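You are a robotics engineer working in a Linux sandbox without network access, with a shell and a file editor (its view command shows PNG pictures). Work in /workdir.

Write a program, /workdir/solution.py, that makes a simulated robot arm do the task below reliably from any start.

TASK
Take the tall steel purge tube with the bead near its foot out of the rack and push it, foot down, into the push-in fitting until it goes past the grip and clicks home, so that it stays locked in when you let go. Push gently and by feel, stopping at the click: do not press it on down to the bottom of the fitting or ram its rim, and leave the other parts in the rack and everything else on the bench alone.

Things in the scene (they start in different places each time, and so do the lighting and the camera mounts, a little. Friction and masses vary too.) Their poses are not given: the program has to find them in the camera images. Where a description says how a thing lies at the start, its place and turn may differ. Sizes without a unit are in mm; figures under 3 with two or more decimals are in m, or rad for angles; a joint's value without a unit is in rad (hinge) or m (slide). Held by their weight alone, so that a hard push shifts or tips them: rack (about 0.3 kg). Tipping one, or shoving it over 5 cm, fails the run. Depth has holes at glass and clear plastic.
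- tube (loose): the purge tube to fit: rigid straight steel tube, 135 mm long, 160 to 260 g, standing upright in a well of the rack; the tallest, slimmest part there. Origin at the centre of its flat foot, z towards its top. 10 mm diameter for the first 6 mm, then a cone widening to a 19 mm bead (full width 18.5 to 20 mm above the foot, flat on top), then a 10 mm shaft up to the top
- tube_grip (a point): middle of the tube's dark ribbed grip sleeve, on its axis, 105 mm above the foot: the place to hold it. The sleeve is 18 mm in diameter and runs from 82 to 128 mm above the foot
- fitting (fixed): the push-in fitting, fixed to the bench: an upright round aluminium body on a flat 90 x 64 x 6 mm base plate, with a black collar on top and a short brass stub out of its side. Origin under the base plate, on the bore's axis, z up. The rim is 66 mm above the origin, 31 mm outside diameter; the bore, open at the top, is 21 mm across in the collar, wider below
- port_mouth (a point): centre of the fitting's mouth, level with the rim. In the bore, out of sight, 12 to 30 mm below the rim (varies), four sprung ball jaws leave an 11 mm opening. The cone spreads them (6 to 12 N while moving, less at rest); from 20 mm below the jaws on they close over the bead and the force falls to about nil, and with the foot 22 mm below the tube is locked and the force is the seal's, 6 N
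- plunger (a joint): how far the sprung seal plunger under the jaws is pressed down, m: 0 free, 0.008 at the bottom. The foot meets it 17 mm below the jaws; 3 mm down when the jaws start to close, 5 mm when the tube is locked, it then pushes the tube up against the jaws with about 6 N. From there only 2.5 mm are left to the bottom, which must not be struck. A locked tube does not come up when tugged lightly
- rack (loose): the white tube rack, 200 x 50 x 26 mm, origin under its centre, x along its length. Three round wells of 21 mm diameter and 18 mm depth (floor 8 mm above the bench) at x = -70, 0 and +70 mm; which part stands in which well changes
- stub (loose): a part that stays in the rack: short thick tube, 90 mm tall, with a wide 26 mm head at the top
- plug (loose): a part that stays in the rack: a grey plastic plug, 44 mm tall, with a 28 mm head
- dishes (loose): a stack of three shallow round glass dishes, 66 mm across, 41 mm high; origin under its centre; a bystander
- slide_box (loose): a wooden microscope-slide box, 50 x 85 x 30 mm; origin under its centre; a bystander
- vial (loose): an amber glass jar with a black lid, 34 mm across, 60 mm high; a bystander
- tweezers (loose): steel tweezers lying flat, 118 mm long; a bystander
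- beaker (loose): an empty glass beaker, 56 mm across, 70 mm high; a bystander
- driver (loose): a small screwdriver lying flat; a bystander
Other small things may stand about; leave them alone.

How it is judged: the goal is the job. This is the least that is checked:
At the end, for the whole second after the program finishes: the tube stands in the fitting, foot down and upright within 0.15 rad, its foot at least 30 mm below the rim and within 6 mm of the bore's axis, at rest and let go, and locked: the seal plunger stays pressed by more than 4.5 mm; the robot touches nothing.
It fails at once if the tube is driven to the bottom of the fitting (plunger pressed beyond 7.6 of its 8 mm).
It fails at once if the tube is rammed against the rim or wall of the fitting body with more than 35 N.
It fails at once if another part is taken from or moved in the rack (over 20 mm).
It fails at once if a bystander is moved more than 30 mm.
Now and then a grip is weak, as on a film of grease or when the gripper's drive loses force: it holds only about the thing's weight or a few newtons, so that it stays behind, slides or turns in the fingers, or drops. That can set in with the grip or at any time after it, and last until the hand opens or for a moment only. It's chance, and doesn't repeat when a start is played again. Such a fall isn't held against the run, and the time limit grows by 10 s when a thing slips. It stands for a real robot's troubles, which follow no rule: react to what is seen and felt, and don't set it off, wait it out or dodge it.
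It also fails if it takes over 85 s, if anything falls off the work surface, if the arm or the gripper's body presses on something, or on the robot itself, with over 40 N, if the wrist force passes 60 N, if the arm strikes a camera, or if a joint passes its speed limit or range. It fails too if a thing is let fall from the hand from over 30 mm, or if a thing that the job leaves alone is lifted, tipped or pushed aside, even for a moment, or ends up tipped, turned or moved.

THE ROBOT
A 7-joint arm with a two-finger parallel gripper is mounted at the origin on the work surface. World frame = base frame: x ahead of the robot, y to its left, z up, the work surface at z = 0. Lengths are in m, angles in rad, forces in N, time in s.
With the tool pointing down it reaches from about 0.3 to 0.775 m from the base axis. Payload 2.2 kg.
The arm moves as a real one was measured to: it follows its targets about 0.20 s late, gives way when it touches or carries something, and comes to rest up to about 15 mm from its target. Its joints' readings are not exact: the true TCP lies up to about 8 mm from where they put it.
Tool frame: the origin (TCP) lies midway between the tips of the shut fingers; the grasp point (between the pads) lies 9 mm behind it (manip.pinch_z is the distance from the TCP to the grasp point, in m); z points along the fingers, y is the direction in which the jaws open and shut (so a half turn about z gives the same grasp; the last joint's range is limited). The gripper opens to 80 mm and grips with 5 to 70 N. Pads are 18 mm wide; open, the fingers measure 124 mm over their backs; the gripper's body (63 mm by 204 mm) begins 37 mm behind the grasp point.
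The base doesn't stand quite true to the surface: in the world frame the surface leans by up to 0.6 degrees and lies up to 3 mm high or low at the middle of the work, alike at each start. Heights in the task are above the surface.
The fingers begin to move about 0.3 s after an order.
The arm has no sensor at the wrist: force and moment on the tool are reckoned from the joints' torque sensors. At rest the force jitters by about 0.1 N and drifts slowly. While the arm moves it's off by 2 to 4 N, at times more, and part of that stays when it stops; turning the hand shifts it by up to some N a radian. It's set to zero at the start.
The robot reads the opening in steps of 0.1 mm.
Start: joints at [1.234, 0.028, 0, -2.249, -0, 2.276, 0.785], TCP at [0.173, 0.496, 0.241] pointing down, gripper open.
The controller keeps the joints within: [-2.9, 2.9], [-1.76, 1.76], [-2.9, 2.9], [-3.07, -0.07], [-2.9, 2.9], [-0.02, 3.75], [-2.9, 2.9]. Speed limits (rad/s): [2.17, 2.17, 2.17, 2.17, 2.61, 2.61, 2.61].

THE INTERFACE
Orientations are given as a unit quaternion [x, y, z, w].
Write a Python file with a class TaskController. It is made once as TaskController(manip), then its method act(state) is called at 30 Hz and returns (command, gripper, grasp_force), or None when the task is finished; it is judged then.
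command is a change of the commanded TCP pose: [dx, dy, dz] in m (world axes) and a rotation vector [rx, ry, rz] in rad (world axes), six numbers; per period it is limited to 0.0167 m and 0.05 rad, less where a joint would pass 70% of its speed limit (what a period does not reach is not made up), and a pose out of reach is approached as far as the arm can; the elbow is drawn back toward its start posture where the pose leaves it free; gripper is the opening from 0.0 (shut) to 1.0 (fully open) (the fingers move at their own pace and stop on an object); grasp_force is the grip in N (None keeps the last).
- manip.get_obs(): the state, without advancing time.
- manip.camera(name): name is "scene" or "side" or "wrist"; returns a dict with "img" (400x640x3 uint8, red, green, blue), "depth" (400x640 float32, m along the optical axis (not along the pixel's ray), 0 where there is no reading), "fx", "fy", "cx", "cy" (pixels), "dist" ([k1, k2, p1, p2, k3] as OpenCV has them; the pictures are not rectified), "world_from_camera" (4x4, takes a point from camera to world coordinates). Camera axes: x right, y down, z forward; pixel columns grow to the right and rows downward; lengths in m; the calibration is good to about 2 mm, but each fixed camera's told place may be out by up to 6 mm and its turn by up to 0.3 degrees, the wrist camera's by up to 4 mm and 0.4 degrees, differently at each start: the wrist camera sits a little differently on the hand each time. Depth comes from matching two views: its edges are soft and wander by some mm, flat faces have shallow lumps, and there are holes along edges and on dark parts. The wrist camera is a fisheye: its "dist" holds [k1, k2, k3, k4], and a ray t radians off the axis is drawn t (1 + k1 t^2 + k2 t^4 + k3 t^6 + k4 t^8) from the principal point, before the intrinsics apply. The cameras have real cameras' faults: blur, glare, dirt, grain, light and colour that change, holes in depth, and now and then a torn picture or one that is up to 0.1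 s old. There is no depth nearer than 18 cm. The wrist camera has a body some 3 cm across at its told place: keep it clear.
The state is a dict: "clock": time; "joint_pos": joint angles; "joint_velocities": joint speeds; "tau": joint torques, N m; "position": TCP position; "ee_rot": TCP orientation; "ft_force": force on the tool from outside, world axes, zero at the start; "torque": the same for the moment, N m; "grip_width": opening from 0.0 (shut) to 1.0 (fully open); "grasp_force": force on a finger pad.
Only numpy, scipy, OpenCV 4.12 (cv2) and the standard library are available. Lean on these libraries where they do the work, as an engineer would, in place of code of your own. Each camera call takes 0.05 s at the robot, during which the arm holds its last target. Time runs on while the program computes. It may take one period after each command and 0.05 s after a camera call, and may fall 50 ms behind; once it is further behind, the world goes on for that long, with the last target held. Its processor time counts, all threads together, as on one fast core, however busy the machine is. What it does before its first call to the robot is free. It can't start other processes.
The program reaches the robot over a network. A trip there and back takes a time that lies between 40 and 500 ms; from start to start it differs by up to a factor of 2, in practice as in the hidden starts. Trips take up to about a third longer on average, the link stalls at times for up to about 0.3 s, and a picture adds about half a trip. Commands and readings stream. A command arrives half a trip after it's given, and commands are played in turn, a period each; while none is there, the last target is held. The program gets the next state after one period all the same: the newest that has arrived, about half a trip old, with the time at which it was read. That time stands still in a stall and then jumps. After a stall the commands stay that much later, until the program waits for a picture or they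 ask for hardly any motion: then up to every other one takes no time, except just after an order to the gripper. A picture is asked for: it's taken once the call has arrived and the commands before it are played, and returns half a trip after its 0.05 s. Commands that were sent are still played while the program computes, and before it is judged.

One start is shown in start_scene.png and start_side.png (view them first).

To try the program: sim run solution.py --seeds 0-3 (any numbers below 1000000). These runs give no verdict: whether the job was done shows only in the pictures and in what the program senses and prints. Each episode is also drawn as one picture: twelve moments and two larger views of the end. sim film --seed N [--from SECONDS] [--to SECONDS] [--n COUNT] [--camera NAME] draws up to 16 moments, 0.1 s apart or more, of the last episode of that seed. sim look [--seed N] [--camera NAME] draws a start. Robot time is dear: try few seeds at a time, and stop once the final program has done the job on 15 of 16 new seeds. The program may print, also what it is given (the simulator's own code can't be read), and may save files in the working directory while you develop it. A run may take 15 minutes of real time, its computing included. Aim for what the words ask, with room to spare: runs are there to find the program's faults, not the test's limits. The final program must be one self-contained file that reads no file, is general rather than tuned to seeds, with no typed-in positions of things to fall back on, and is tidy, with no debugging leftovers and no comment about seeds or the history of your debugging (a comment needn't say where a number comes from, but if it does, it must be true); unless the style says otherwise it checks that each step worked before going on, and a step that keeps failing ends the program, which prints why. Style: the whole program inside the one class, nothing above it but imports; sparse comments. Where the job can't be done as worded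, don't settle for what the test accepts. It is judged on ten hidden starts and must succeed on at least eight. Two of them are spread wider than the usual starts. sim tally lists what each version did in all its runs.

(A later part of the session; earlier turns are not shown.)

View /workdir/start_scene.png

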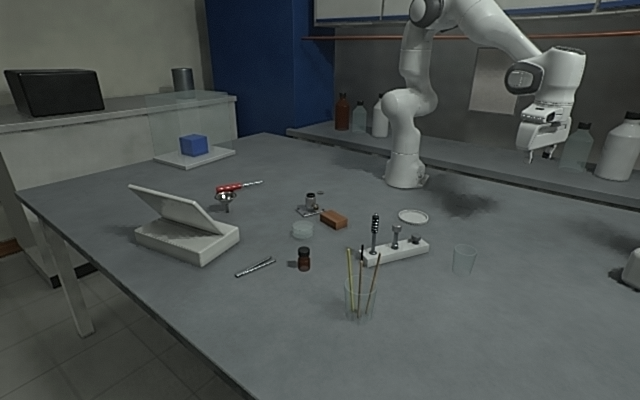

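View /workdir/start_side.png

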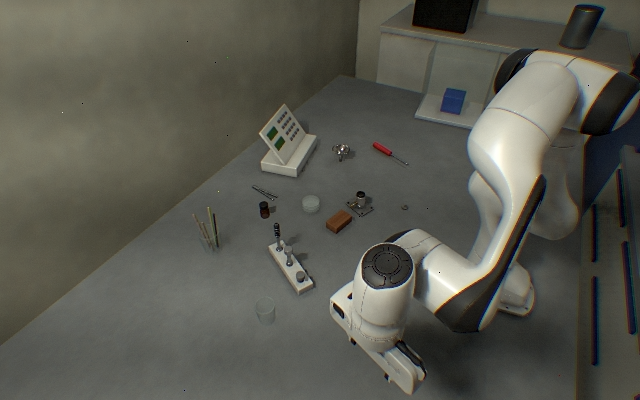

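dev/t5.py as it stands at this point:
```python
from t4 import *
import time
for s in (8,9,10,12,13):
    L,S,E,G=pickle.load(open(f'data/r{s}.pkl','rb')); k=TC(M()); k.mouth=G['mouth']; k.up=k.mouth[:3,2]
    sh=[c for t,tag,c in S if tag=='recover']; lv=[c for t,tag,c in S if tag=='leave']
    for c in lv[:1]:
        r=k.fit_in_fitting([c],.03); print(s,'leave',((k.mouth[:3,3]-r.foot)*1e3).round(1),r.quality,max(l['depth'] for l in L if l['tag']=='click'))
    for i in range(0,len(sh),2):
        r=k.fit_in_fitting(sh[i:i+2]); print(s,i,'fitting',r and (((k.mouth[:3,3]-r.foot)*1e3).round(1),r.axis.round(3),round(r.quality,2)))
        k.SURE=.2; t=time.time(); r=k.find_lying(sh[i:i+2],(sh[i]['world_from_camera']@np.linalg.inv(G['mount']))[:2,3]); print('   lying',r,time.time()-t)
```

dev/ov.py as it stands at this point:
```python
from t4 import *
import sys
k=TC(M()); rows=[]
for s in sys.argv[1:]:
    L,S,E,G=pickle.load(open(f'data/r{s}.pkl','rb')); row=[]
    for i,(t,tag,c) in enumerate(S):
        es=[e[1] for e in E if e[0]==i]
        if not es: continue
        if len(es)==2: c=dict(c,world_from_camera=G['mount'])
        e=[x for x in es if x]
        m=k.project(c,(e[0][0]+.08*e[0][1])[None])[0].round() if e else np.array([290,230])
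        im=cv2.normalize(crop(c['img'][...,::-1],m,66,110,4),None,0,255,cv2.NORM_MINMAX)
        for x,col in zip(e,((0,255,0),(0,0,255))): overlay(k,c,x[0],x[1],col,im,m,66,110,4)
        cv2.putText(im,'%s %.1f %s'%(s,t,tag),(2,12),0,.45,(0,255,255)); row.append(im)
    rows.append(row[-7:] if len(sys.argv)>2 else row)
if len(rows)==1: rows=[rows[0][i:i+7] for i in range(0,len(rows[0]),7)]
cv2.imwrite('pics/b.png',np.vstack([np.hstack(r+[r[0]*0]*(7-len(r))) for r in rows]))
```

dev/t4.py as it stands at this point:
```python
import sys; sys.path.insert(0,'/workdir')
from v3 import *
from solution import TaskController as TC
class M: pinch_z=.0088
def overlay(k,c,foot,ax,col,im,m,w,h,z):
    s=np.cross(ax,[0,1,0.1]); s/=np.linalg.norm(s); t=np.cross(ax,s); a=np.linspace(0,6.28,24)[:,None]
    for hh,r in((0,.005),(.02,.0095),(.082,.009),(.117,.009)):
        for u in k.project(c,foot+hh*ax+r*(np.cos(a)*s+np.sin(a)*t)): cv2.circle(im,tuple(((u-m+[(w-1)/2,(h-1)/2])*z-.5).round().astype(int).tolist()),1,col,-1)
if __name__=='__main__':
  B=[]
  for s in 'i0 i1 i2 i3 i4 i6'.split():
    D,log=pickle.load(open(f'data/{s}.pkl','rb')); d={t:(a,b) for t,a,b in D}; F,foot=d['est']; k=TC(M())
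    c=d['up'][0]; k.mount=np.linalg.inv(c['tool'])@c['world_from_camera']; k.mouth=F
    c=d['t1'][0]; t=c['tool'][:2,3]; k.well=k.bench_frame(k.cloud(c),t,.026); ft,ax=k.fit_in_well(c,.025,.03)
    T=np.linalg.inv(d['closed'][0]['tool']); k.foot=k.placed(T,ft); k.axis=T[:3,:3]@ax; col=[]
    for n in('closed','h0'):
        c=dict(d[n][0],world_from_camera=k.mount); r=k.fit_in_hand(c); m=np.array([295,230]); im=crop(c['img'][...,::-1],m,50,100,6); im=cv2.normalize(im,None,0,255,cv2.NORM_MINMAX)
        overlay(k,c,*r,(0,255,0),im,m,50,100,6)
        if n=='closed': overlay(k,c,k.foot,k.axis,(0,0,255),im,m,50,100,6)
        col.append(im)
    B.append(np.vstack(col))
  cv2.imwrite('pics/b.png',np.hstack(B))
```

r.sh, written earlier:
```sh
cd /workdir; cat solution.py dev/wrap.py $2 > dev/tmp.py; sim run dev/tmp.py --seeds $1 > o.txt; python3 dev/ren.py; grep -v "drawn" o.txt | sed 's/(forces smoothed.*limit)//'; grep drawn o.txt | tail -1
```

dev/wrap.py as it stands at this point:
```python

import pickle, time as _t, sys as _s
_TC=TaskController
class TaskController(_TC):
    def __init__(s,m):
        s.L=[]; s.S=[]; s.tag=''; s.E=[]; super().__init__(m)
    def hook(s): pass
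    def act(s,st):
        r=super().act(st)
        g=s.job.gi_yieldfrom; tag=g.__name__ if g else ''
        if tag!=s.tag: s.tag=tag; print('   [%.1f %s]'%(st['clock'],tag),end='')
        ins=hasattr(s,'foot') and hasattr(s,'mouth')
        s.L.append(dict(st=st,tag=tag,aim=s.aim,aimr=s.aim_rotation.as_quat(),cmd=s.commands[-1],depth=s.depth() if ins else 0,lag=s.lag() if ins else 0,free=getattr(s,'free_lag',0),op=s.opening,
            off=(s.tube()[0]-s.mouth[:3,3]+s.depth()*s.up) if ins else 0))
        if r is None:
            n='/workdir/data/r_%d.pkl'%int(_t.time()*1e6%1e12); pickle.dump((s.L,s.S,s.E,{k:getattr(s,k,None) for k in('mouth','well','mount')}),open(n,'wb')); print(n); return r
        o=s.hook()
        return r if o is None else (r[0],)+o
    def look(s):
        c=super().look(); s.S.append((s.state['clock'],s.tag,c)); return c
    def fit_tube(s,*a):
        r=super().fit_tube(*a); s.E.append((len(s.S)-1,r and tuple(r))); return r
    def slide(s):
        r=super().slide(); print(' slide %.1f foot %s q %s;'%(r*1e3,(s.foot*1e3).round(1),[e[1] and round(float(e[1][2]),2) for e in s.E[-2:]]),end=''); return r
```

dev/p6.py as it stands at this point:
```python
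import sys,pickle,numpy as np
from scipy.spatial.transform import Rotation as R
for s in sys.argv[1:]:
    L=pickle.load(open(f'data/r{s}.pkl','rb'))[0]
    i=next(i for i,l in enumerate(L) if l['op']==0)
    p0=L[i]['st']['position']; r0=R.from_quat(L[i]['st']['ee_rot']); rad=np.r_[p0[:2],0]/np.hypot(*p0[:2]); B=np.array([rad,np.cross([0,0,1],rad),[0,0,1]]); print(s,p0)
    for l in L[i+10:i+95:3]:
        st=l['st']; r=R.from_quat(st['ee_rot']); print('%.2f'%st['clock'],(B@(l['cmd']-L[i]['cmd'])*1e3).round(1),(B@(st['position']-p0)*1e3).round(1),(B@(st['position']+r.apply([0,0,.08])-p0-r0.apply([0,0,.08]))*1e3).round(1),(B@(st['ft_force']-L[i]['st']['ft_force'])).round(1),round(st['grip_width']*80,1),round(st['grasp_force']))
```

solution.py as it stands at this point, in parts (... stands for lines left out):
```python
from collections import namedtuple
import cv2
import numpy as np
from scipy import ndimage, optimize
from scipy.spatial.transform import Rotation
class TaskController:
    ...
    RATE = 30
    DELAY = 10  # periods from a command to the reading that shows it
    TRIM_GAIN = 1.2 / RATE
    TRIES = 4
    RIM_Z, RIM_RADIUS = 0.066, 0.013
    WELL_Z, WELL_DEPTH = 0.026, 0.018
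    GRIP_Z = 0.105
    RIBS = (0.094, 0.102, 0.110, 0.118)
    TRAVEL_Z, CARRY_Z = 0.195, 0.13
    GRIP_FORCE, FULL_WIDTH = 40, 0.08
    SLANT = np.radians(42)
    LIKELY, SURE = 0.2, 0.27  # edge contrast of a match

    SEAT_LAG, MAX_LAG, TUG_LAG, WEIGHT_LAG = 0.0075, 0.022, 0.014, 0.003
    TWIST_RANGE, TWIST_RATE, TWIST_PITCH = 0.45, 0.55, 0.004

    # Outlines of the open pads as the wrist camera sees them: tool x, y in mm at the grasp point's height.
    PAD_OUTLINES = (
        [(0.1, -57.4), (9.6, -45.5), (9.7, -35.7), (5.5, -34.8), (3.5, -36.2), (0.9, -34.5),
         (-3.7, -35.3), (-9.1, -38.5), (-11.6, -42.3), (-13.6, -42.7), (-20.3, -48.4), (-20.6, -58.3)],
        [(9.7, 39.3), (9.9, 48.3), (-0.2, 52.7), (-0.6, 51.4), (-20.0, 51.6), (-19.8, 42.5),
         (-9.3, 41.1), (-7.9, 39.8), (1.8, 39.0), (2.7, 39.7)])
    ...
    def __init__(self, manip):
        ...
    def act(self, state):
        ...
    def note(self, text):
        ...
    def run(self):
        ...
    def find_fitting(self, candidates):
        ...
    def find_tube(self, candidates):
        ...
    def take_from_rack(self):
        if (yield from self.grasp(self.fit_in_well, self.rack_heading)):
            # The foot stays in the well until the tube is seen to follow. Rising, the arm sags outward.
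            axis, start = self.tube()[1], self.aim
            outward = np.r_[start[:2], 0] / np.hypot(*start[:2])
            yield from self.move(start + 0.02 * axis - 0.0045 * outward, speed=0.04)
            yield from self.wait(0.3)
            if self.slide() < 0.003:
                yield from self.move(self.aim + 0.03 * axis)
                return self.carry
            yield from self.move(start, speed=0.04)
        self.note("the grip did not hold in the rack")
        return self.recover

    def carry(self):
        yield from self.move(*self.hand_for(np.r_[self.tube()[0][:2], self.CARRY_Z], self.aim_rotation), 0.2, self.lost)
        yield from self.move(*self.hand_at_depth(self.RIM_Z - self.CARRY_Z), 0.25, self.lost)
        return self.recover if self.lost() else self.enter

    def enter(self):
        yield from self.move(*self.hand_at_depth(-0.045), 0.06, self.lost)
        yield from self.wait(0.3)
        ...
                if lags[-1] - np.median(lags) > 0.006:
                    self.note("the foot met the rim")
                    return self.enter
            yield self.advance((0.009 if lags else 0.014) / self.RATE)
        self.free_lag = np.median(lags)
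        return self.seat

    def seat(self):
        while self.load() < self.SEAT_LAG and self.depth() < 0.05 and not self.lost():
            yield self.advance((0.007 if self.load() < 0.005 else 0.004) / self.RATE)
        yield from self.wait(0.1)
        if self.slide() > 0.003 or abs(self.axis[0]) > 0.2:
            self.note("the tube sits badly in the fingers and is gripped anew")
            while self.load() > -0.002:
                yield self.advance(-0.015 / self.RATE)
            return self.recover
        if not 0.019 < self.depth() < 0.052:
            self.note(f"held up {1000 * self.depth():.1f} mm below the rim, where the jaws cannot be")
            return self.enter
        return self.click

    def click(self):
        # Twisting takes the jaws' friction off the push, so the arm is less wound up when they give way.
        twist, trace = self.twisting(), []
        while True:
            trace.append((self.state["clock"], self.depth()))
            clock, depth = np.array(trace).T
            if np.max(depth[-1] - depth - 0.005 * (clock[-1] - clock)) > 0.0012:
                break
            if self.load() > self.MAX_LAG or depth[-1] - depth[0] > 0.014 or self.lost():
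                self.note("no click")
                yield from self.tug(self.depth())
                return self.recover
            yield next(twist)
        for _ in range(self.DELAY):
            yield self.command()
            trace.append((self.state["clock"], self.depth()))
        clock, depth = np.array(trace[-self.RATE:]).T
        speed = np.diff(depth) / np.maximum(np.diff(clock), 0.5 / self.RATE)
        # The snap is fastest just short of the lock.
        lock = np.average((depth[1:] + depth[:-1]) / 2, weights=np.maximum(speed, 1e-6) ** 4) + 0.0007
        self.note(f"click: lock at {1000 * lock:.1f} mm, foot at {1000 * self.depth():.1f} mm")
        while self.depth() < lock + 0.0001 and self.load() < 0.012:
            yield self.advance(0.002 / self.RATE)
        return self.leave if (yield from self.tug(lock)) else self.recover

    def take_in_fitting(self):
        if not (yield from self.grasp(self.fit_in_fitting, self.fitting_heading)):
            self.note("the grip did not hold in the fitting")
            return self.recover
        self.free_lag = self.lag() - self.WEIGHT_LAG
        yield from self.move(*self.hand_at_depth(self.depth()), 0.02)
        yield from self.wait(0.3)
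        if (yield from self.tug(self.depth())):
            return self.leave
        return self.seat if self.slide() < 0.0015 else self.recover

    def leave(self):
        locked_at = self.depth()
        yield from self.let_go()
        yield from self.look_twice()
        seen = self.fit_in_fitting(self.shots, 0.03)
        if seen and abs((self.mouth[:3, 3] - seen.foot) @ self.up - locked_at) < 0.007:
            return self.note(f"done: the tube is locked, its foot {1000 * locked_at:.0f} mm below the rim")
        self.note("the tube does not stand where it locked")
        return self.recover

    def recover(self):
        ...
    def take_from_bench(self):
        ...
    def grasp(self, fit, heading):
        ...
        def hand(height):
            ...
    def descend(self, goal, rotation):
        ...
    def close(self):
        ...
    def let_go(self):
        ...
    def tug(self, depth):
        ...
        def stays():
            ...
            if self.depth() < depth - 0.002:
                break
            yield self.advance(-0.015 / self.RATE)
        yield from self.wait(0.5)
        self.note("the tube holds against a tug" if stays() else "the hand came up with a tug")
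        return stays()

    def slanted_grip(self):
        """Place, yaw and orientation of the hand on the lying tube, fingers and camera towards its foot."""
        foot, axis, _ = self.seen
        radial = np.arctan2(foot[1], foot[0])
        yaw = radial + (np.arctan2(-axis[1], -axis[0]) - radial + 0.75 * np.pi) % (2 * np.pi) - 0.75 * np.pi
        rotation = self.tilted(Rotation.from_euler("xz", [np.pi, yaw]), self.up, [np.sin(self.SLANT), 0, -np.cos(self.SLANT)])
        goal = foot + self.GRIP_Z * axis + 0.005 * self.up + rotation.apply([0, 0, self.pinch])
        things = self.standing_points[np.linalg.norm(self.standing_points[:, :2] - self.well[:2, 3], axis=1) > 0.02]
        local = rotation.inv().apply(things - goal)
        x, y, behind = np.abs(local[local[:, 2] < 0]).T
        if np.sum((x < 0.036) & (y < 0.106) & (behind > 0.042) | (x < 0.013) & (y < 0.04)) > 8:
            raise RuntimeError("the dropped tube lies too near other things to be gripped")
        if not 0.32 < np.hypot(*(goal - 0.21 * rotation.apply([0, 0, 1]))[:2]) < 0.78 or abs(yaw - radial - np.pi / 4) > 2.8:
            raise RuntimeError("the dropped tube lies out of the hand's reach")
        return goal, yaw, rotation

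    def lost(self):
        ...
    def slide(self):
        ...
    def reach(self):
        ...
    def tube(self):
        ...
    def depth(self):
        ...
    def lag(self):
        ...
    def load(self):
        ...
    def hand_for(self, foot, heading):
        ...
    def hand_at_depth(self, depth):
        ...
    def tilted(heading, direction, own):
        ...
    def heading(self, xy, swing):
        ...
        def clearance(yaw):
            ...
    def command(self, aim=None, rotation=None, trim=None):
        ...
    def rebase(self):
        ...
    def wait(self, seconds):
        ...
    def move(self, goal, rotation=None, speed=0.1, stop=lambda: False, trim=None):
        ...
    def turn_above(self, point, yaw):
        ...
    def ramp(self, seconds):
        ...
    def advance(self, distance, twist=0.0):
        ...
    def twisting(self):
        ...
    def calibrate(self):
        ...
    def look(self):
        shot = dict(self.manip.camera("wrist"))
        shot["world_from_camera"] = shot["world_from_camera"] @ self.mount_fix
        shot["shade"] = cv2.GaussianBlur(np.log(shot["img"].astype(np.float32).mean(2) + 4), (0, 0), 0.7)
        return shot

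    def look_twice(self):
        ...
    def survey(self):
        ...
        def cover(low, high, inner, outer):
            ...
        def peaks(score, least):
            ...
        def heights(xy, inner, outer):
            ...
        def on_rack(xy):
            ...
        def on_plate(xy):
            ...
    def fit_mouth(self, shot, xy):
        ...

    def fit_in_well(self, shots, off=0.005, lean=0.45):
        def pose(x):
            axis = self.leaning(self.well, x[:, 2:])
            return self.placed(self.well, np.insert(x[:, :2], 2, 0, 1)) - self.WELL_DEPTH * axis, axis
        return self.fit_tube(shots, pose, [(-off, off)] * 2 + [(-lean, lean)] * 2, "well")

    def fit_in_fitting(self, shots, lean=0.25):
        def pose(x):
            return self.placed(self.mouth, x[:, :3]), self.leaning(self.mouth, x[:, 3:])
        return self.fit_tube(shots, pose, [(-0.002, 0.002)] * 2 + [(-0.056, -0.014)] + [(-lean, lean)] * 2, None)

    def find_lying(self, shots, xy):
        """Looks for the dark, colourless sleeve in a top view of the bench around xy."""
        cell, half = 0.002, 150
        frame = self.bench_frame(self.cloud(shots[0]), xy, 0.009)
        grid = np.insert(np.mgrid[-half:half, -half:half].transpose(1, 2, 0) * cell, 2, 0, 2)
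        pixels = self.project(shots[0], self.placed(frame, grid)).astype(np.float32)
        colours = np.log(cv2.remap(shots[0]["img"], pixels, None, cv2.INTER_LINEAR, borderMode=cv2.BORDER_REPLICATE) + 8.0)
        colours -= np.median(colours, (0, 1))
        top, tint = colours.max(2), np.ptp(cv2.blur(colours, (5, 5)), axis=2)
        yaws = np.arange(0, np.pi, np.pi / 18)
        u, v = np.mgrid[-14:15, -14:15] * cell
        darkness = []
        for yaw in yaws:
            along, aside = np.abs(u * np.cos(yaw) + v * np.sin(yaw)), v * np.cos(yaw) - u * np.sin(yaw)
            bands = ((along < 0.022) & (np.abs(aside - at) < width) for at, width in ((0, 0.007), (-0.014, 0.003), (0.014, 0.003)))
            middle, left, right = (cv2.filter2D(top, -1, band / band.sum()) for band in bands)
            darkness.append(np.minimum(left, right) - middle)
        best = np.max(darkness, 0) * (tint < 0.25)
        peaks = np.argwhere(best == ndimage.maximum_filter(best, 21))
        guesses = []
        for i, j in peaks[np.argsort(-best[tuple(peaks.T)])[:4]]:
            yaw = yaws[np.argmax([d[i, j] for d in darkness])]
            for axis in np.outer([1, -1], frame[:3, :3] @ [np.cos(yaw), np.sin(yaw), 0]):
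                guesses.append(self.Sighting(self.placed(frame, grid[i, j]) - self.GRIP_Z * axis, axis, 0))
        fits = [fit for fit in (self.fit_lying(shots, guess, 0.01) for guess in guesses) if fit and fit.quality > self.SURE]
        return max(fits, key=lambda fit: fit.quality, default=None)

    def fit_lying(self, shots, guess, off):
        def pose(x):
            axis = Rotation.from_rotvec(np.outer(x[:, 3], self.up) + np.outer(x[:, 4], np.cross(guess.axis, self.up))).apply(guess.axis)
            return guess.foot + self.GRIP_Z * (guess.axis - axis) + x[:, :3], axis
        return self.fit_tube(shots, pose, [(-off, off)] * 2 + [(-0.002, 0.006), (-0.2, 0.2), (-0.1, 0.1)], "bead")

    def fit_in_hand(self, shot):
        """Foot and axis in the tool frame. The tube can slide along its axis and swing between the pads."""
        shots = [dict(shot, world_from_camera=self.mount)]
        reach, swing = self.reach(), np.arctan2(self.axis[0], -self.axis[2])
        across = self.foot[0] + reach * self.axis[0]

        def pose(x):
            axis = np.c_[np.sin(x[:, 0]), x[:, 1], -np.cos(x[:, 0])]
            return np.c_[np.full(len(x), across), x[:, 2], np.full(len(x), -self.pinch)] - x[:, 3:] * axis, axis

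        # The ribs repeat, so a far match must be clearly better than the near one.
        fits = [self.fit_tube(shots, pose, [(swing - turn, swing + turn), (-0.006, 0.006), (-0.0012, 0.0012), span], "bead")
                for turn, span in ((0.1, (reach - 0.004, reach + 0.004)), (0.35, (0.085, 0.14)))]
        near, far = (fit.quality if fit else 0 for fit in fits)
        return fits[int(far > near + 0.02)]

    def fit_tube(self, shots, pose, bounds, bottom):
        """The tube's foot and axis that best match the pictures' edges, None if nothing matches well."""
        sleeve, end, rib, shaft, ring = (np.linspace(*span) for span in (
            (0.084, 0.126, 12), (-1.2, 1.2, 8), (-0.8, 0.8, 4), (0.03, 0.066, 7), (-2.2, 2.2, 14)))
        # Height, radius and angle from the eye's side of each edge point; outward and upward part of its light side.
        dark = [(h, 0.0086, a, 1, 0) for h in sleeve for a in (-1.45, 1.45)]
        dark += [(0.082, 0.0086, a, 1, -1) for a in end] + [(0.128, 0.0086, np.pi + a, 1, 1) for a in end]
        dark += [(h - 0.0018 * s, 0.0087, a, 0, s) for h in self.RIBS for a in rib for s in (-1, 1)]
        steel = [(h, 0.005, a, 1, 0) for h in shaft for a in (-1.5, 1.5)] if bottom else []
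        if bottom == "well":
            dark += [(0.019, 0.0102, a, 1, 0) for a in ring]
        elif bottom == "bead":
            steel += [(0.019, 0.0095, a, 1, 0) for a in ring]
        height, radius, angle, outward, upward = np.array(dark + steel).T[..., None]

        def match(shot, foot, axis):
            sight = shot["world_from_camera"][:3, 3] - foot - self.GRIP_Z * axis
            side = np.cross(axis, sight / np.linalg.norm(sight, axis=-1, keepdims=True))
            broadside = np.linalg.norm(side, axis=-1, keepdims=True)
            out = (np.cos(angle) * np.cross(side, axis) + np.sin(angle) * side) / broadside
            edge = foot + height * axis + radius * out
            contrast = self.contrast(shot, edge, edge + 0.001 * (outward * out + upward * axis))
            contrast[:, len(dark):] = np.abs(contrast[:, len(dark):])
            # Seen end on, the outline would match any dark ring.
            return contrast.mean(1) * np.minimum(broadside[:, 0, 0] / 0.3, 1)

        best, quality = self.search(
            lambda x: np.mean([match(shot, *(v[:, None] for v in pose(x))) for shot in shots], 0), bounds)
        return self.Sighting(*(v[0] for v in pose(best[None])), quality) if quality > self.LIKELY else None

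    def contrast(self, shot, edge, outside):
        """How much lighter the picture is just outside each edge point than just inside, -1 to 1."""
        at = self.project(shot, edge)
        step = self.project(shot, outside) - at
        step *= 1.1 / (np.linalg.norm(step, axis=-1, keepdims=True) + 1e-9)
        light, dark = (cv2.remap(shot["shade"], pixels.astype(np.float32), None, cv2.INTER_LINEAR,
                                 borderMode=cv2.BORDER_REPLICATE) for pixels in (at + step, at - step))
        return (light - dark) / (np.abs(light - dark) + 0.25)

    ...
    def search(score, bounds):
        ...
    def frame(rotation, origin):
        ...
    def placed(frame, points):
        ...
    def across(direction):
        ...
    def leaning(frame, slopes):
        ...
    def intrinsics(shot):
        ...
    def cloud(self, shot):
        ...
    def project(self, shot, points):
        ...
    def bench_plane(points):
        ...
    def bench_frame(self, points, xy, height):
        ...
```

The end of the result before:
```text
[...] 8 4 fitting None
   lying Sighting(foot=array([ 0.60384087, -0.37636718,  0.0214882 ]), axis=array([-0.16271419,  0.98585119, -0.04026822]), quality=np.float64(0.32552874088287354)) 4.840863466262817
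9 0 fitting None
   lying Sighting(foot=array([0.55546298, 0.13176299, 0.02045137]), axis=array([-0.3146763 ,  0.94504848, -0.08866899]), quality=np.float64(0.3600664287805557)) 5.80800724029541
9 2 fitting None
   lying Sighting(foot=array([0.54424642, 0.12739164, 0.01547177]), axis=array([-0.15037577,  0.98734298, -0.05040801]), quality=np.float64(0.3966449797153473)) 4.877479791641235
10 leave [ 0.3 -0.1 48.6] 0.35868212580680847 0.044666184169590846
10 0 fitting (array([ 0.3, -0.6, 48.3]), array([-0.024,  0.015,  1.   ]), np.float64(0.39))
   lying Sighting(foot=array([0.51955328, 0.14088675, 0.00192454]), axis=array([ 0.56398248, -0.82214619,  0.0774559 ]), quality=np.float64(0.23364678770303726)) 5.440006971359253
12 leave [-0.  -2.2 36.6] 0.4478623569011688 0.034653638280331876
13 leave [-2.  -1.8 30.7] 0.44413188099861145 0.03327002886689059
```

```bash
cd /workdir; python3 - <<'E'
s=open('solution.py').read()
def rep(a,b):
    global s
    assert s.count(a)==1,(s.count(a),a); s=s.replace(a,b)
a=s.index("    def find_lying(");b=s.index("    def fit_in_hand(")
s=s[:a]+'''    def find_lying(self, shots, xy):
        """Tries the dark bars in a top view of the bench around xy as the tube's sleeve."""
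        cell = 0.002
        frame = self.bench_frame(self.cloud(shots[0]), xy, 0.009)
        grid = self.placed(frame, np.insert(np.mgrid[-130:130, -130:130].transpose(1, 2, 0) * cell, 2, 0, 2))
        top = self.sample(shots[0]["shade"], self.project(shots[0], grid))
        yaws = np.arange(0, np.pi, np.pi / 18)
        u, v = np.mgrid[-14:15, -14:15] * cell
        darkness = []
        for yaw in yaws:
            along, aside = u * np.cos(yaw) + v * np.sin(yaw), v * np.cos(yaw) - u * np.sin(yaw)
            bands = ((np.abs(along) < 0.022) & (np.abs(aside - at) < width)
                     for at, width in ((0, 0.007), (-0.014, 0.003), (0.014, 0.003)))
            middle, left, right = (cv2.filter2D(top, -1, band / band.sum()) for band in bands)
            darkness.append(np.minimum(left, right) - middle)
        best, turn = np.max(darkness, 0), yaws[np.argmax(darkness, 0)]
        peaks = (best == ndimage.maximum_filter(best, 21)) & (best > 0.1)
        guesses = []
        for _, yaw, middle in sorted(zip(-best[peaks], turn[peaks], grid[peaks].tolist())):
            axis = frame[:3, :3] @ [np.cos(yaw), np.sin(yaw), 0]
            guesses += [self.Sighting(middle - self.GRIP_Z * way, way, 0) for way in (axis, -axis)]
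        guesses = [guess for guess in guesses if self.colourless(shots[0], guess)][:6]
        fits = [self.fit_lying(shots, guess, 0.01) for guess in guesses]
        return max((fit for fit in fits if fit and fit.quality > self.SURE), key=lambda fit: fit.quality, default=None)

    def fit_lying(self, shots, guess, off):
        def pose(x):
            axis = Rotation.from_rotvec(x[:, 3:] @ [self.up, np.cross(guess.axis, self.up)]).apply(guess.axis)
            return guess.foot + self.GRIP_Z * (guess.axis - axis) + x[:, :3], axis
        seen = self.fit_tube(shots, pose, [(-off, off)] * 2 + [(-0.004, 0.006), (-0.25, 0.25), (-0.1, 0.1)], "bead")
        return seen if seen and self.colourless(shots[-1], seen) else None

    def colourless(self, shot, seen):
        sleeve = seen.foot + np.linspace(0.088, 0.122, 12)[None, :, None] * seen.axis
        colour = np.median(self.sample(shot["img"], self.project(shot, sleeve)), (0, 1))
        return np.ptp(np.log((colour + 8) / (np.median(shot["img"][50:220:4, 160:480:4], (0, 1)) + 8))) < 0.3

'''+s[b:]
rep('''        light, dark = (cv2.remap(shot["shade"], pixels.astype(np.float32), None, cv2.INTER_LINEAR,
                                 borderMode=cv2.BORDER_REPLICATE) for pixels in (at + step, at - step))
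        return (light - dark) / (np.abs(light - dark) + 0.25)
''','''        rise = self.sample(shot["shade"], at + step) - self.sample(shot["shade"], at - step)
        return rise / (np.abs(rise) + 0.25)

    @staticmethod
    def sample(image, pixels):
        return cv2.remap(image, pixels.astype(np.float32), None, cv2.INTER_LINEAR, borderMode=cv2.BORDER_REPLICATE)
''')
open('solution.py','w').write(s)
E
python3 dev/t5.py | grep -v leave
cat > dev/drop.py <<'E'
def hook(s):
    if s.tag=='carry' and not hasattr(s,'dropped'):
        a=np.linalg.norm(s.position[:2]-s.well[:2,3])
        if a>.025: s.dropped=s.state['clock']
    if hasattr(s,'dropped') and s.state['clock']<s.dropped+.15: return (.4,5)
TaskController.hook=hook
E
sed -i "s/        r=super().act(st)/        r=super().act(st) if st['clock']<83 else None/" dev/wrap.py
bash dev/r.sh 8,9,11 dev/drop.py
```

```text
8 0 fitting None
   lying Sighting(foot=array([ 0.59431429, -0.2237631 ,  0.01248984]), axis=array([ 0.24439286, -0.96483608,  0.09676499]), quality=np.float64(0.2301826849579811)) 3.727543354034424
8 2 fitting None
   lying Sighting(foot=array([ 0.57249874, -0.14475936, -0.0027265 ]), axis=array([ 0.23203816, -0.96457052,  0.12554685]), quality=np.float64(0.30178244411945343)) 3.8418660163879395
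8 4 fitting None
   lying Sighting(foot=array([ 0.60714318, -0.37419495,  0.02567054]), axis=array([-0.18415458,  0.97838985, -0.09402336]), quality=np.float64(0.3275211602449417)) 4.209421634674072
9 0 fitting None
   lying Sighting(foot=array([5.43636140e-01, 1.38236612e-01, 8.52421539e-05]), axis=array([-0.22391432,  0.97050843,  0.08930719]), quality=np.float64(0.4402381479740143)) 4.76753306388855
9 2 fitting None
   lying Sighting(foot=array([0.54866287, 0.12970816, 0.01019915]), axis=array([-0.27087398,  0.96246313, -0.01708836]), quality=np.float64(0.32188406586647034)) 4.819770097732544
10 0 fitting (array([ 0.3, -0.6, 48.3]), array([-0.024,  0.015,  1.   ]), np.float64(0.39))
   lying Sighting(foot=array([5.18152282e-01, 1.42453245e-01, 4.73066959e-04]), axis=array([ 0.56622862, -0.82109013,  0.07208437]), quality=np.float64(0.2345835193991661)) 3.931351661682129
seed 8: ran (78.84 s, 3.02 s of it while the program computed)
  peaks : {'wrist_N': 6.18, 'joint_speed': 0.63}
  printed:
       [0.0 find_fitting]  4.2 s  mouth at [ 0.6215 -0.309   0.0741]
       [4.2 find_tube]  6.8 s  tube at [0.4818 0.2742 0.0131]
       [6.8 take_from_rack] slide 0.8 foot [ 1.   0.1 96.1] q [0.4, 0.4]; slide 0.0 foot [ 1.   0.1 96.1] q [0.42, 0.42];   [13.6 carry]   [15.7 recover] 19.7 s  the tube lies at [0.506 0.07  0.018]
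       [19.7 take_from_bench] slide 1.8 foot [75.1 -1.4 66. ] q [0.44, 0.45];   [31.6 carry]   [35.4 enter] slide 0.2 foot [75.3 -1.1 66.1] q [0.5, 0.5];   [41.0 seat] slide 0.2 foot [73.  -1.8 68.5] q [0.44, 0.44]; 46.4 s  the tube sits badly in the fingers and is gripped anew
       [47.7 recover]   [53.0 take_in_fitting] slide 2.5 foot [-9.5  0.8 94.6] q [0.38, 0.38]; 61.7 s  the hand came up with a tug
     slide 0.3 foot [-9.2  0.9 94.3] q [0.4, 0.4];   [61.7 seat] slide 0.3 foot [-10.3   0.8  93.9] q [0.39, 0.39];   [64.9 click] 71.8 s  click: lock at 46.3 mm, foot at 46.5 mm
     74.0 s  the tube holds against a tug
       [74.0 leave] 77.0 s  done: the tube is locked, its foot 46 mm below the rim
       [77.0 ]/workdir/data/r_218293603615.pkl
seed 9: stopped at 74.07 s: the program stopped with an error, or used up its computing time (74.07 s, 6.01 s of it while the program computed)
  peaks : {'wrist_N': 4.24, 'joint_speed': 0.69}
  printed:
    Traceback (most recent call last):
      File "/workdir/dev/tmp.py", line 729, in act
        n='/workdir/data/r_%d.pkl'%int(_t.time()*1e6%1e12); pickle.dump((s.L,s.S,s.E,{k:getattr(s,k,None) for k in('mouth','well','mount')}),open(n,'wb')); print(n); return r
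                                                            ~~~~~~~~~~~^^^^^^^^^^^^^^^^^^^^^^^^^^^^^^^^^^^^^^^^^^^^^^^^^^^^^^^^^^^^^^^^^^^^^^^^^^^^^^^^^^^
    OSError: [Errno 27] File too large
       [0.0 find_fitting]  2.6 s  mouth at [0.6099 0.2526 0.0719]
       [2.6 find_tube]  5.0 s  tube at [ 0.4536 -0.2596  0.0137]
       [5.0 take_from_rack] slide 1.5 foot [-0.1  1.6 94.6] q [0.36, 0.36]; slide 0.2 foot [-0.6  1.7 94.4] q [0.35, 0.35];   [11.6 carry]   [13.6 recover] 17.5 s  the tube lies at [0.694 0.117 0.025]
       [17.5 take_from_bench] slide 1.9 foot [61.8 -0.9 77. ] q [0.26, 0.28];   [29.3 carry]   [31.9 enter] slide 1.1 foot [70.7 -0.2 70.3] q [0.28, 0.3];   [37.7 seat] slide 0.0 foot [75.   0.3 65.6] q [0.31, 0.31]; 42.2 s  the tube sits badly in the fingers and is gripped anew
       [43.5 recover]   [49.1 take_in_fitting] slide 30.8 foot [26.3 -1.5 77.1] q [0.21, 0.26]; 54.1 s  the grip did not hold in the fitting
       [54.1 recover]Stopped: the tube was dropped and cannot be found
       [73.8 ]
seed 11: stopped at 83.11 s: the program stopped with an error, or used up its computing time (83.11 s, 6.01 s of it while the program computed)
  peaks : {'wrist_N': 3.77, 'joint_speed': 0.64}
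  printed:
    Traceback (most recent call last):
      File "/workdir/dev/tmp.py", line 729, in act
        n='/workdir/data/r_%d.pkl'%int(_t.time()*1e6%1e12); pickle.dump((s.L,s.S,s.E,{k:getattr(s,k,None) for k in('mouth','well','mount')}),open(n,'wb')); print(n); return r
                                                            ~~~~~~~~~~~^^^^^^^^^^^^^^^^^^^^^^^^^^^^^^^^^^^^^^^^^^^^^^^^^^^^^^^^^^^^^^^^^^^^^^^^^^^^^^^^^^^
    OSError: [Errno 27] File too large
       [0.0 find_fitting]  3.9 s  mouth at [ 0.4115 -0.2739  0.0708]
       [3.9 find_tube]  6.2 s  tube at [0.6438 0.1831 0.014 ]
       [6.2 take_from_rack] slide 1.3 foot [ 3.6  0.1 94.1] q [0.44, 0.44]; slide 0.1 foot [ 3.2  0.  94.2] q [0.44, 0.44];   [13.3 carry]   [15.5 recover] 28.3 s  the tube lies at [ 0.538 -0.055  0.021]
       [28.3 take_from_bench] slide 2.4 foot [57.2  1.5 83.8] q [0.28, 0.32];   [41.1 carry]   [44.0 enter] slide 0.1 foot [61.7  0.7 80.2] q [0.48, 0.47]; 49.8 s  the foot met the rim
     slide 0.0 foot [62.3  0.7 79.7] q [0.47, 0.47];   [56.5 seat] slide 0.0 foot [61.4  0.3 80.4] q [0.46, 0.46]; 59.6 s  the tube sits badly in the fingers and is gripped anew
       [60.4 recover]   [65.6 take_in_fitting] slide 8.8 foot [ 9.8  0.3 93.1] q [0.33, 0.37]; 71.5 s  the grip did not hold in the fitting
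       [71.5 recover]   [75.7 take_in_fitting] slide 8.1 foot [ 8.9 -0.3 94.3] q [0.34, 0.39]; 82.5 s  the grip did not hold in the fitting
       [82.5 recover]
3 run
seed 11 drawn, picture: /workdir/pics/film_43_11.png
```

```bash
cd /workdir; rm -f data/r_*; sim film --seed 9 --from 42 --to 56 --n 12 --camera wrist; sim film --seed 11 --from 59 --to 72 --n 12 --camera wrist; python3 dev/ov.py 8
```

View /workdir/pics/part_5_9.png

View /workdir/pics/part_6_11.png

View /workdir/pics/b.png

```text
picture: /workdir/pics/part_5_9.png
picture: /workdir/pics/part_6_11.png
```

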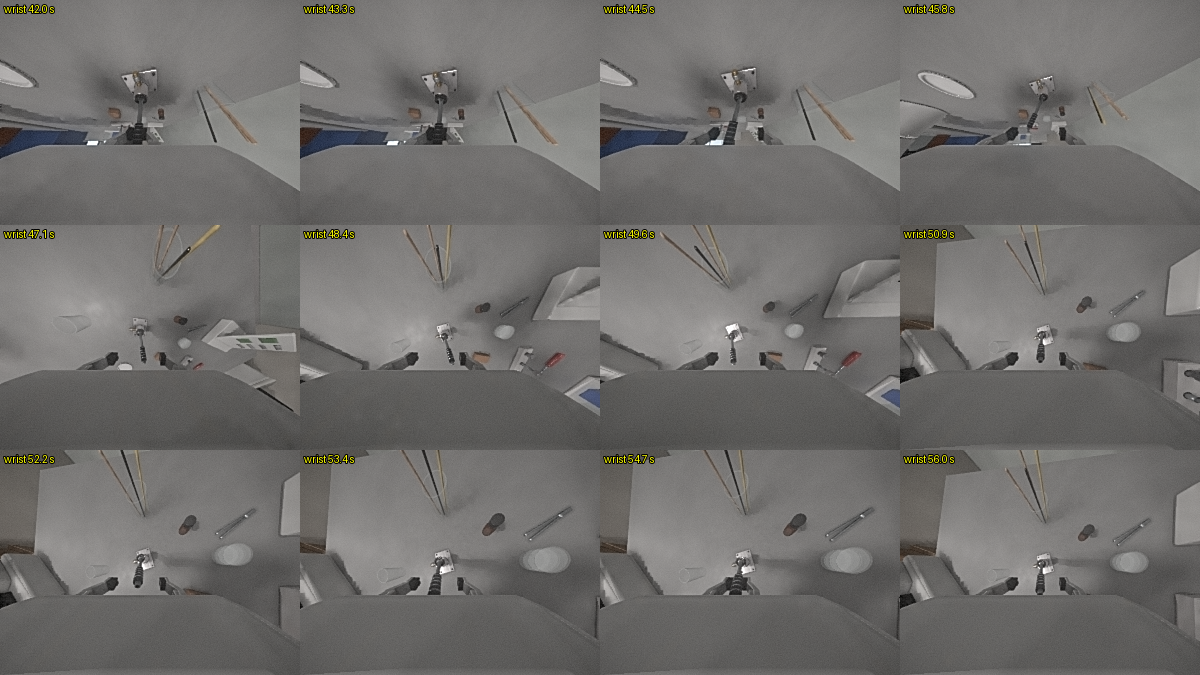

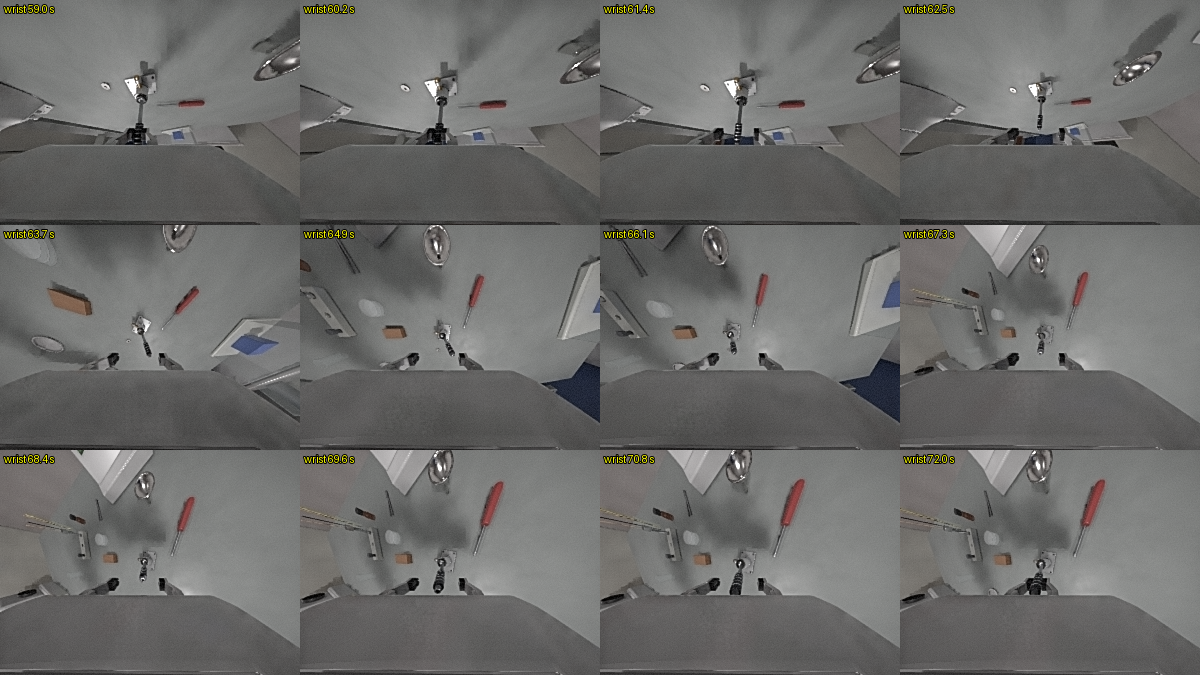

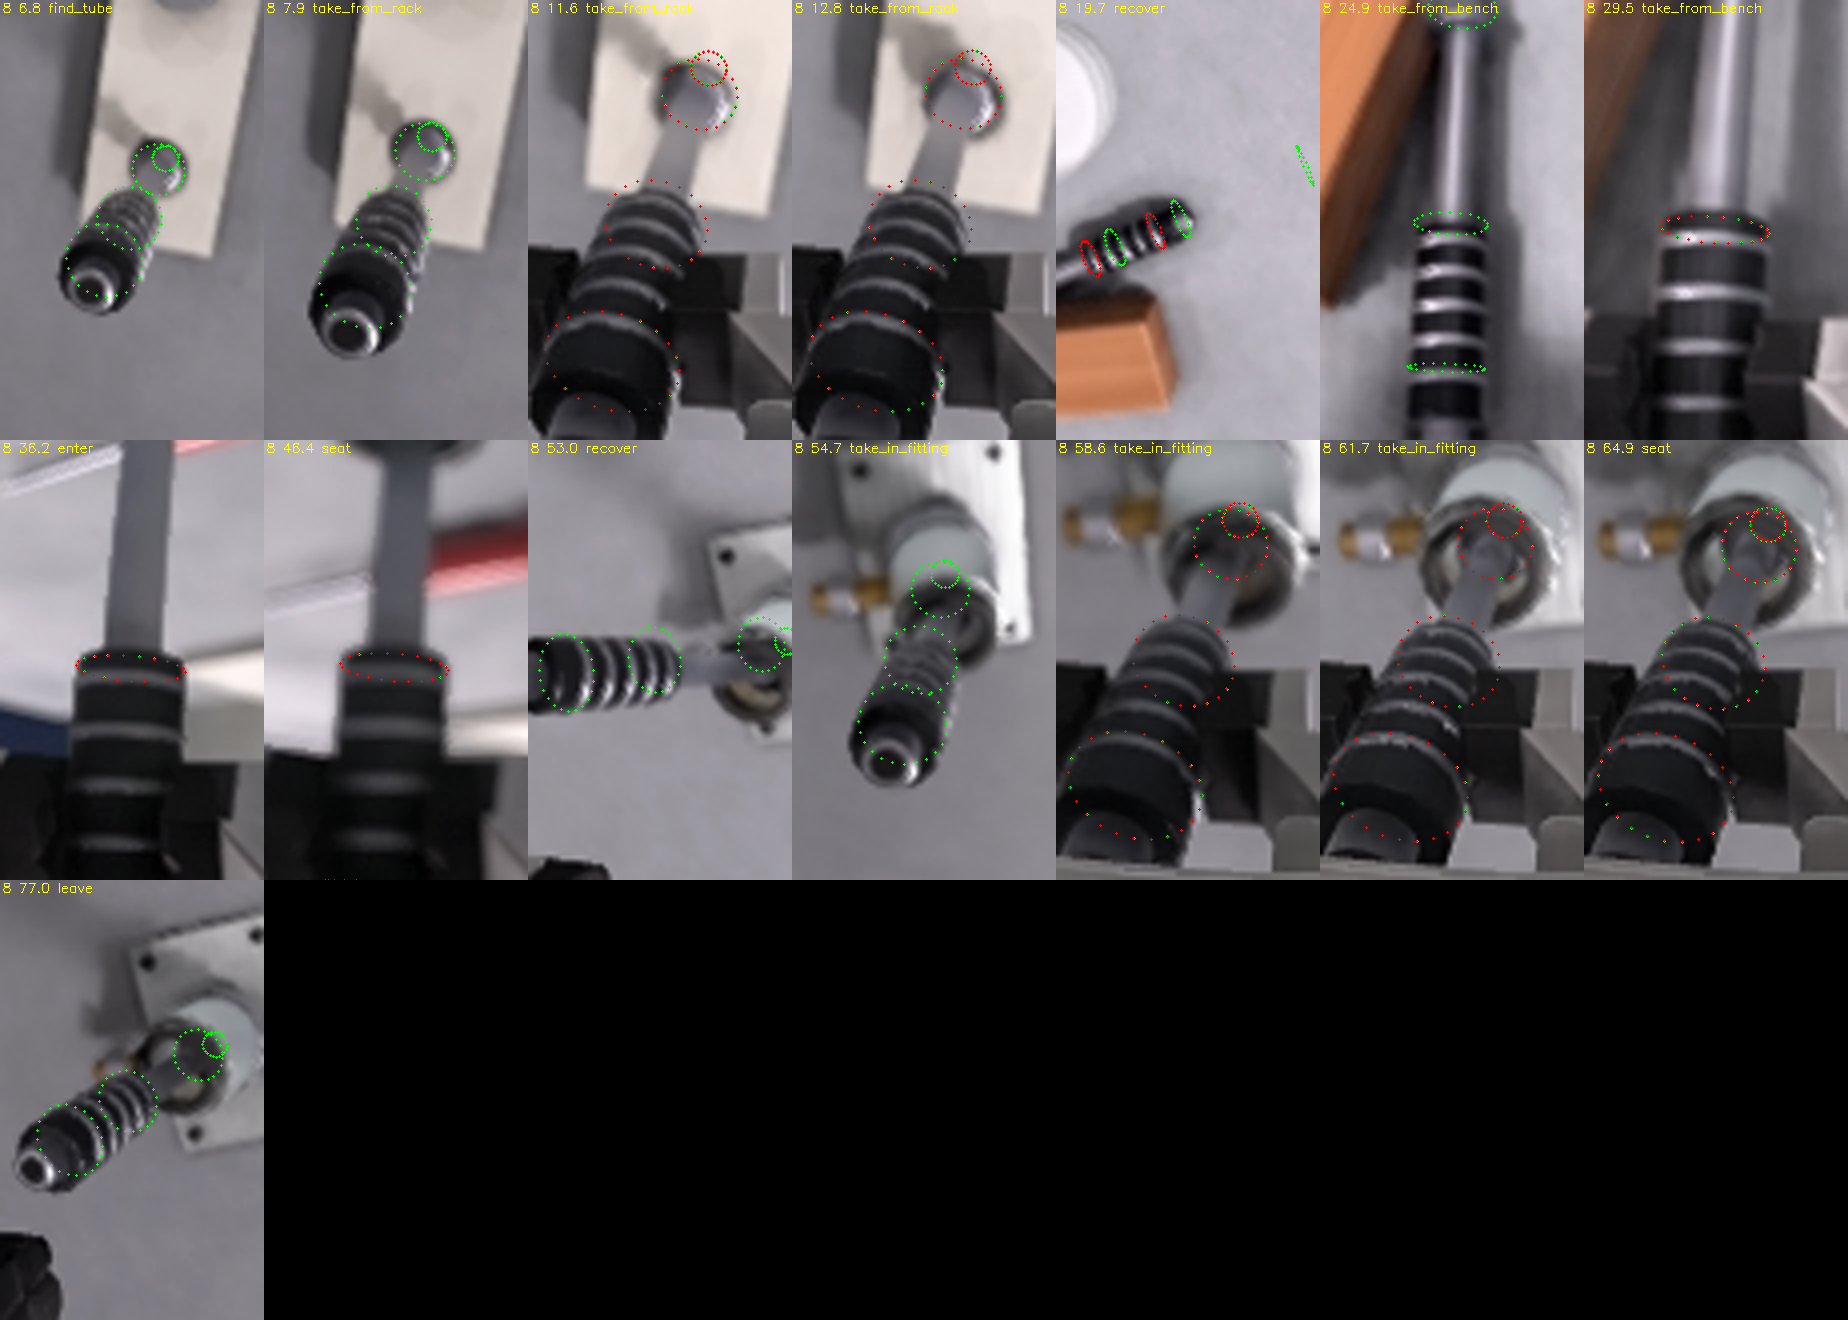

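```bash
cd /workdir; python3 - <<'E'
s=open('solution.py').read()
def rep(a,b):
    global s
    assert s.count(a)==1,(s.count(a),a); s=s.replace(a,b)
a=s.index("    def fit_in_fitting(");b=s.index("    def find_lying(")
s=s[:a]+'''    def fit_in_fitting(self, shots, off=0.007, lean=0.5):
        def pose(x):
            axis = self.leaning(self.mouth, x[:, 3:])
            return self.placed(self.mouth, np.insert(x[:, :2], 2, 0, 1)) - x[:, 2:3] * axis, axis
        return self.fit_tube(shots, pose, [(-off, off)] * 2 + [(0.012, 0.057)] + [(-lean, lean)] * 2, "fitting")

'''+s[b:]
rep("self.fit_in_fitting(self.shots, 0.03)","self.fit_in_fitting(self.shots, 0.002, 0.04)")
rep("(0.03, 0.066, 7)","(0.052, 0.074, 7) if bottom == \"fitting\" else (0.03, 0.066, 7)")
rep("for a in (-1.5, 1.5)] if bottom else []","for a in (-1.5, 1.5)]")
a=s.index("    def seat(");b=s.index("    def take_in_fitting(")
s=s[:a]+'''    def seat(self):
        """Lowers the cone onto the jaws and leans on them, short of the click."""
        self.trace = []
        while self.load() < self.SEAT_LAG and self.depth() < 0.05 and not self.lost():
            leaning = self.load() > 0.004 and self.depth() > 0.02
            if leaning and self.snapped():
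                break
            yield self.advance((0.004 if leaning else 0.007) / self.RATE)
        yield from self.wait(0.1)
        if self.slide() > 0.003 or abs(self.axis[0]) > 0.2:
            self.note("the tube sits badly in the fingers and is gripped anew")
            while self.load() > -0.002:
                yield self.advance(-0.015 / self.RATE)
            return self.recover
        if not 0.018 < self.depth() < 0.055:
            self.note(f"held up {1000 * self.depth():.1f} mm below the rim, where the jaws cannot be")
            return self.enter
        return self.click

    def click(self):
        # Twisting takes the jaws' friction off the push, so the arm is less wound up when they give way.
        twist, start = self.twisting(), self.depth()
        while not self.snapped():
            if self.load() > self.MAX_LAG or self.depth() > start + 0.017 or self.lost():
                self.note("no click")
                yield from self.tug(self.depth())
                return self.recover
            yield next(twist)
        for _ in range(self.DELAY):
            yield self.command()
            self.snapped()
        clock, travel = np.array(self.trace[-self.RATE:]).T
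        speed = np.diff(travel) / np.maximum(np.diff(clock), 0.5 / self.RATE)
        fastest = np.average((travel[1:] + travel[:-1]) / 2, weights=np.maximum(speed, 1e-6) ** 4)
        lock = self.depth() + fastest - travel[-1] + self.SNAP_TO_LOCK
        self.note(f"click: lock at {1000 * lock:.1f} mm, foot at {1000 * self.depth():.1f} mm")
        while self.depth() < lock and self.load() < 0.012:
            yield self.advance(0.002 / self.RATE)
        return self.leave if (yield from self.tug(lock)) else self.recover

'''+s[b:]
rep("    def slanted_grip(",'''    def snapped(self):
        """Records the hand's travel and tells whether it has leapt ahead of any pace that is commanded."""
        self.trace.append((self.state["clock"], -self.position @ self.up))
        lead = np.array(self.trace) @ [-0.006, 1]
        return np.max(lead - np.minimum.accumulate(lead)) > 0.0012

    def slanted_grip(''')
rep("SEAT_LAG, MAX_LAG, TUG_LAG, WEIGHT_LAG = 0.0075, 0.022, 0.014, 0.003\n","SEAT_LAG, MAX_LAG, TUG_LAG, WEIGHT_LAG = 0.0068, 0.022, 0.014, 0.003\n    SNAP_TO_LOCK = 0.0008  # from where the snap is fastest\n")
rep('''            return self.recover
        self.rebase()
        yield from self.move(*self.hand_at_depth(-0.03), 0.03)''','''            return self.recover
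        mouth = self.fit_mouth(self.last_shot, self.mouth[:2, 3])
        if mouth is not None:
            self.mouth[:3, 3] = mouth[:3, 3]
        self.rebase()
        yield from self.move(*self.hand_at_depth(-0.03), 0.03)''')
rep('''(0, 0), 0.7)
        return shot''','''(0, 0), 0.7)
        self.last_shot = shot
        return shot''')
open('solution.py','w').write(s)
E
sed -i "s/s.S.append((s.state\['clock'\],s.tag,c))/s.S.append((s.state['clock'],s.tag,dict(c,shade=None,depth=c['depth'].astype(np.float16))))/" dev/wrap.py
cat > dev/t6.py <<'E'
from t4 import *
import time
for s in (4,5,6,7,8,10,12,13):
    L,S,E,G=pickle.load(open(f'data/r{s}.pkl','rb')); k=TC(M()); k.mouth=G['mouth']; k.up=k.mouth[:3,2]
    for t,tag,c in S:
        if tag=='enter':
            m=k.fit_mouth(c,k.mouth[:2,3]); print(s,t,m is not None and ((m[:3,3]-k.mouth[:3,3])*1e3).round(1))
    sh=[c for t,tag,c in S if tag in('recover','take_in_fitting')]
    if s==8:
      for q in(sh[:2],sh[2:4],sh[2:5]): print(k.fit_in_fitting(q))
E
python3 dev/t6.py
```

```text
4 14.3833 [0.4 0.3 0.3]
5 13.5333 [0.1 0.5 0.1]
6 14.8333 [0.5 0.2 0.2]
6 21.1917 [0.1 0.2 0.1]
7 14.9 [0.3 0.  0.1]
8 36.2 False
None
Sighting(foot=array([ 0.61298197, -0.31298086,  0.03764139]), axis=array([0.31445722, 0.12081376, 0.94155228]), quality=np.float64(0.4570171386003494))
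Sighting(foot=array([ 0.61249945, -0.31308159,  0.03746068]), axis=array([0.3185009 , 0.12282641, 0.9399313 ]), quality=np.float64(0.4034714698791504))
10 15.1167 [0.  0.1 0.2]
12 14.9583 [0.4 0.2 0.2]
13 13.7167 [0.7 0.3 0.1]
```

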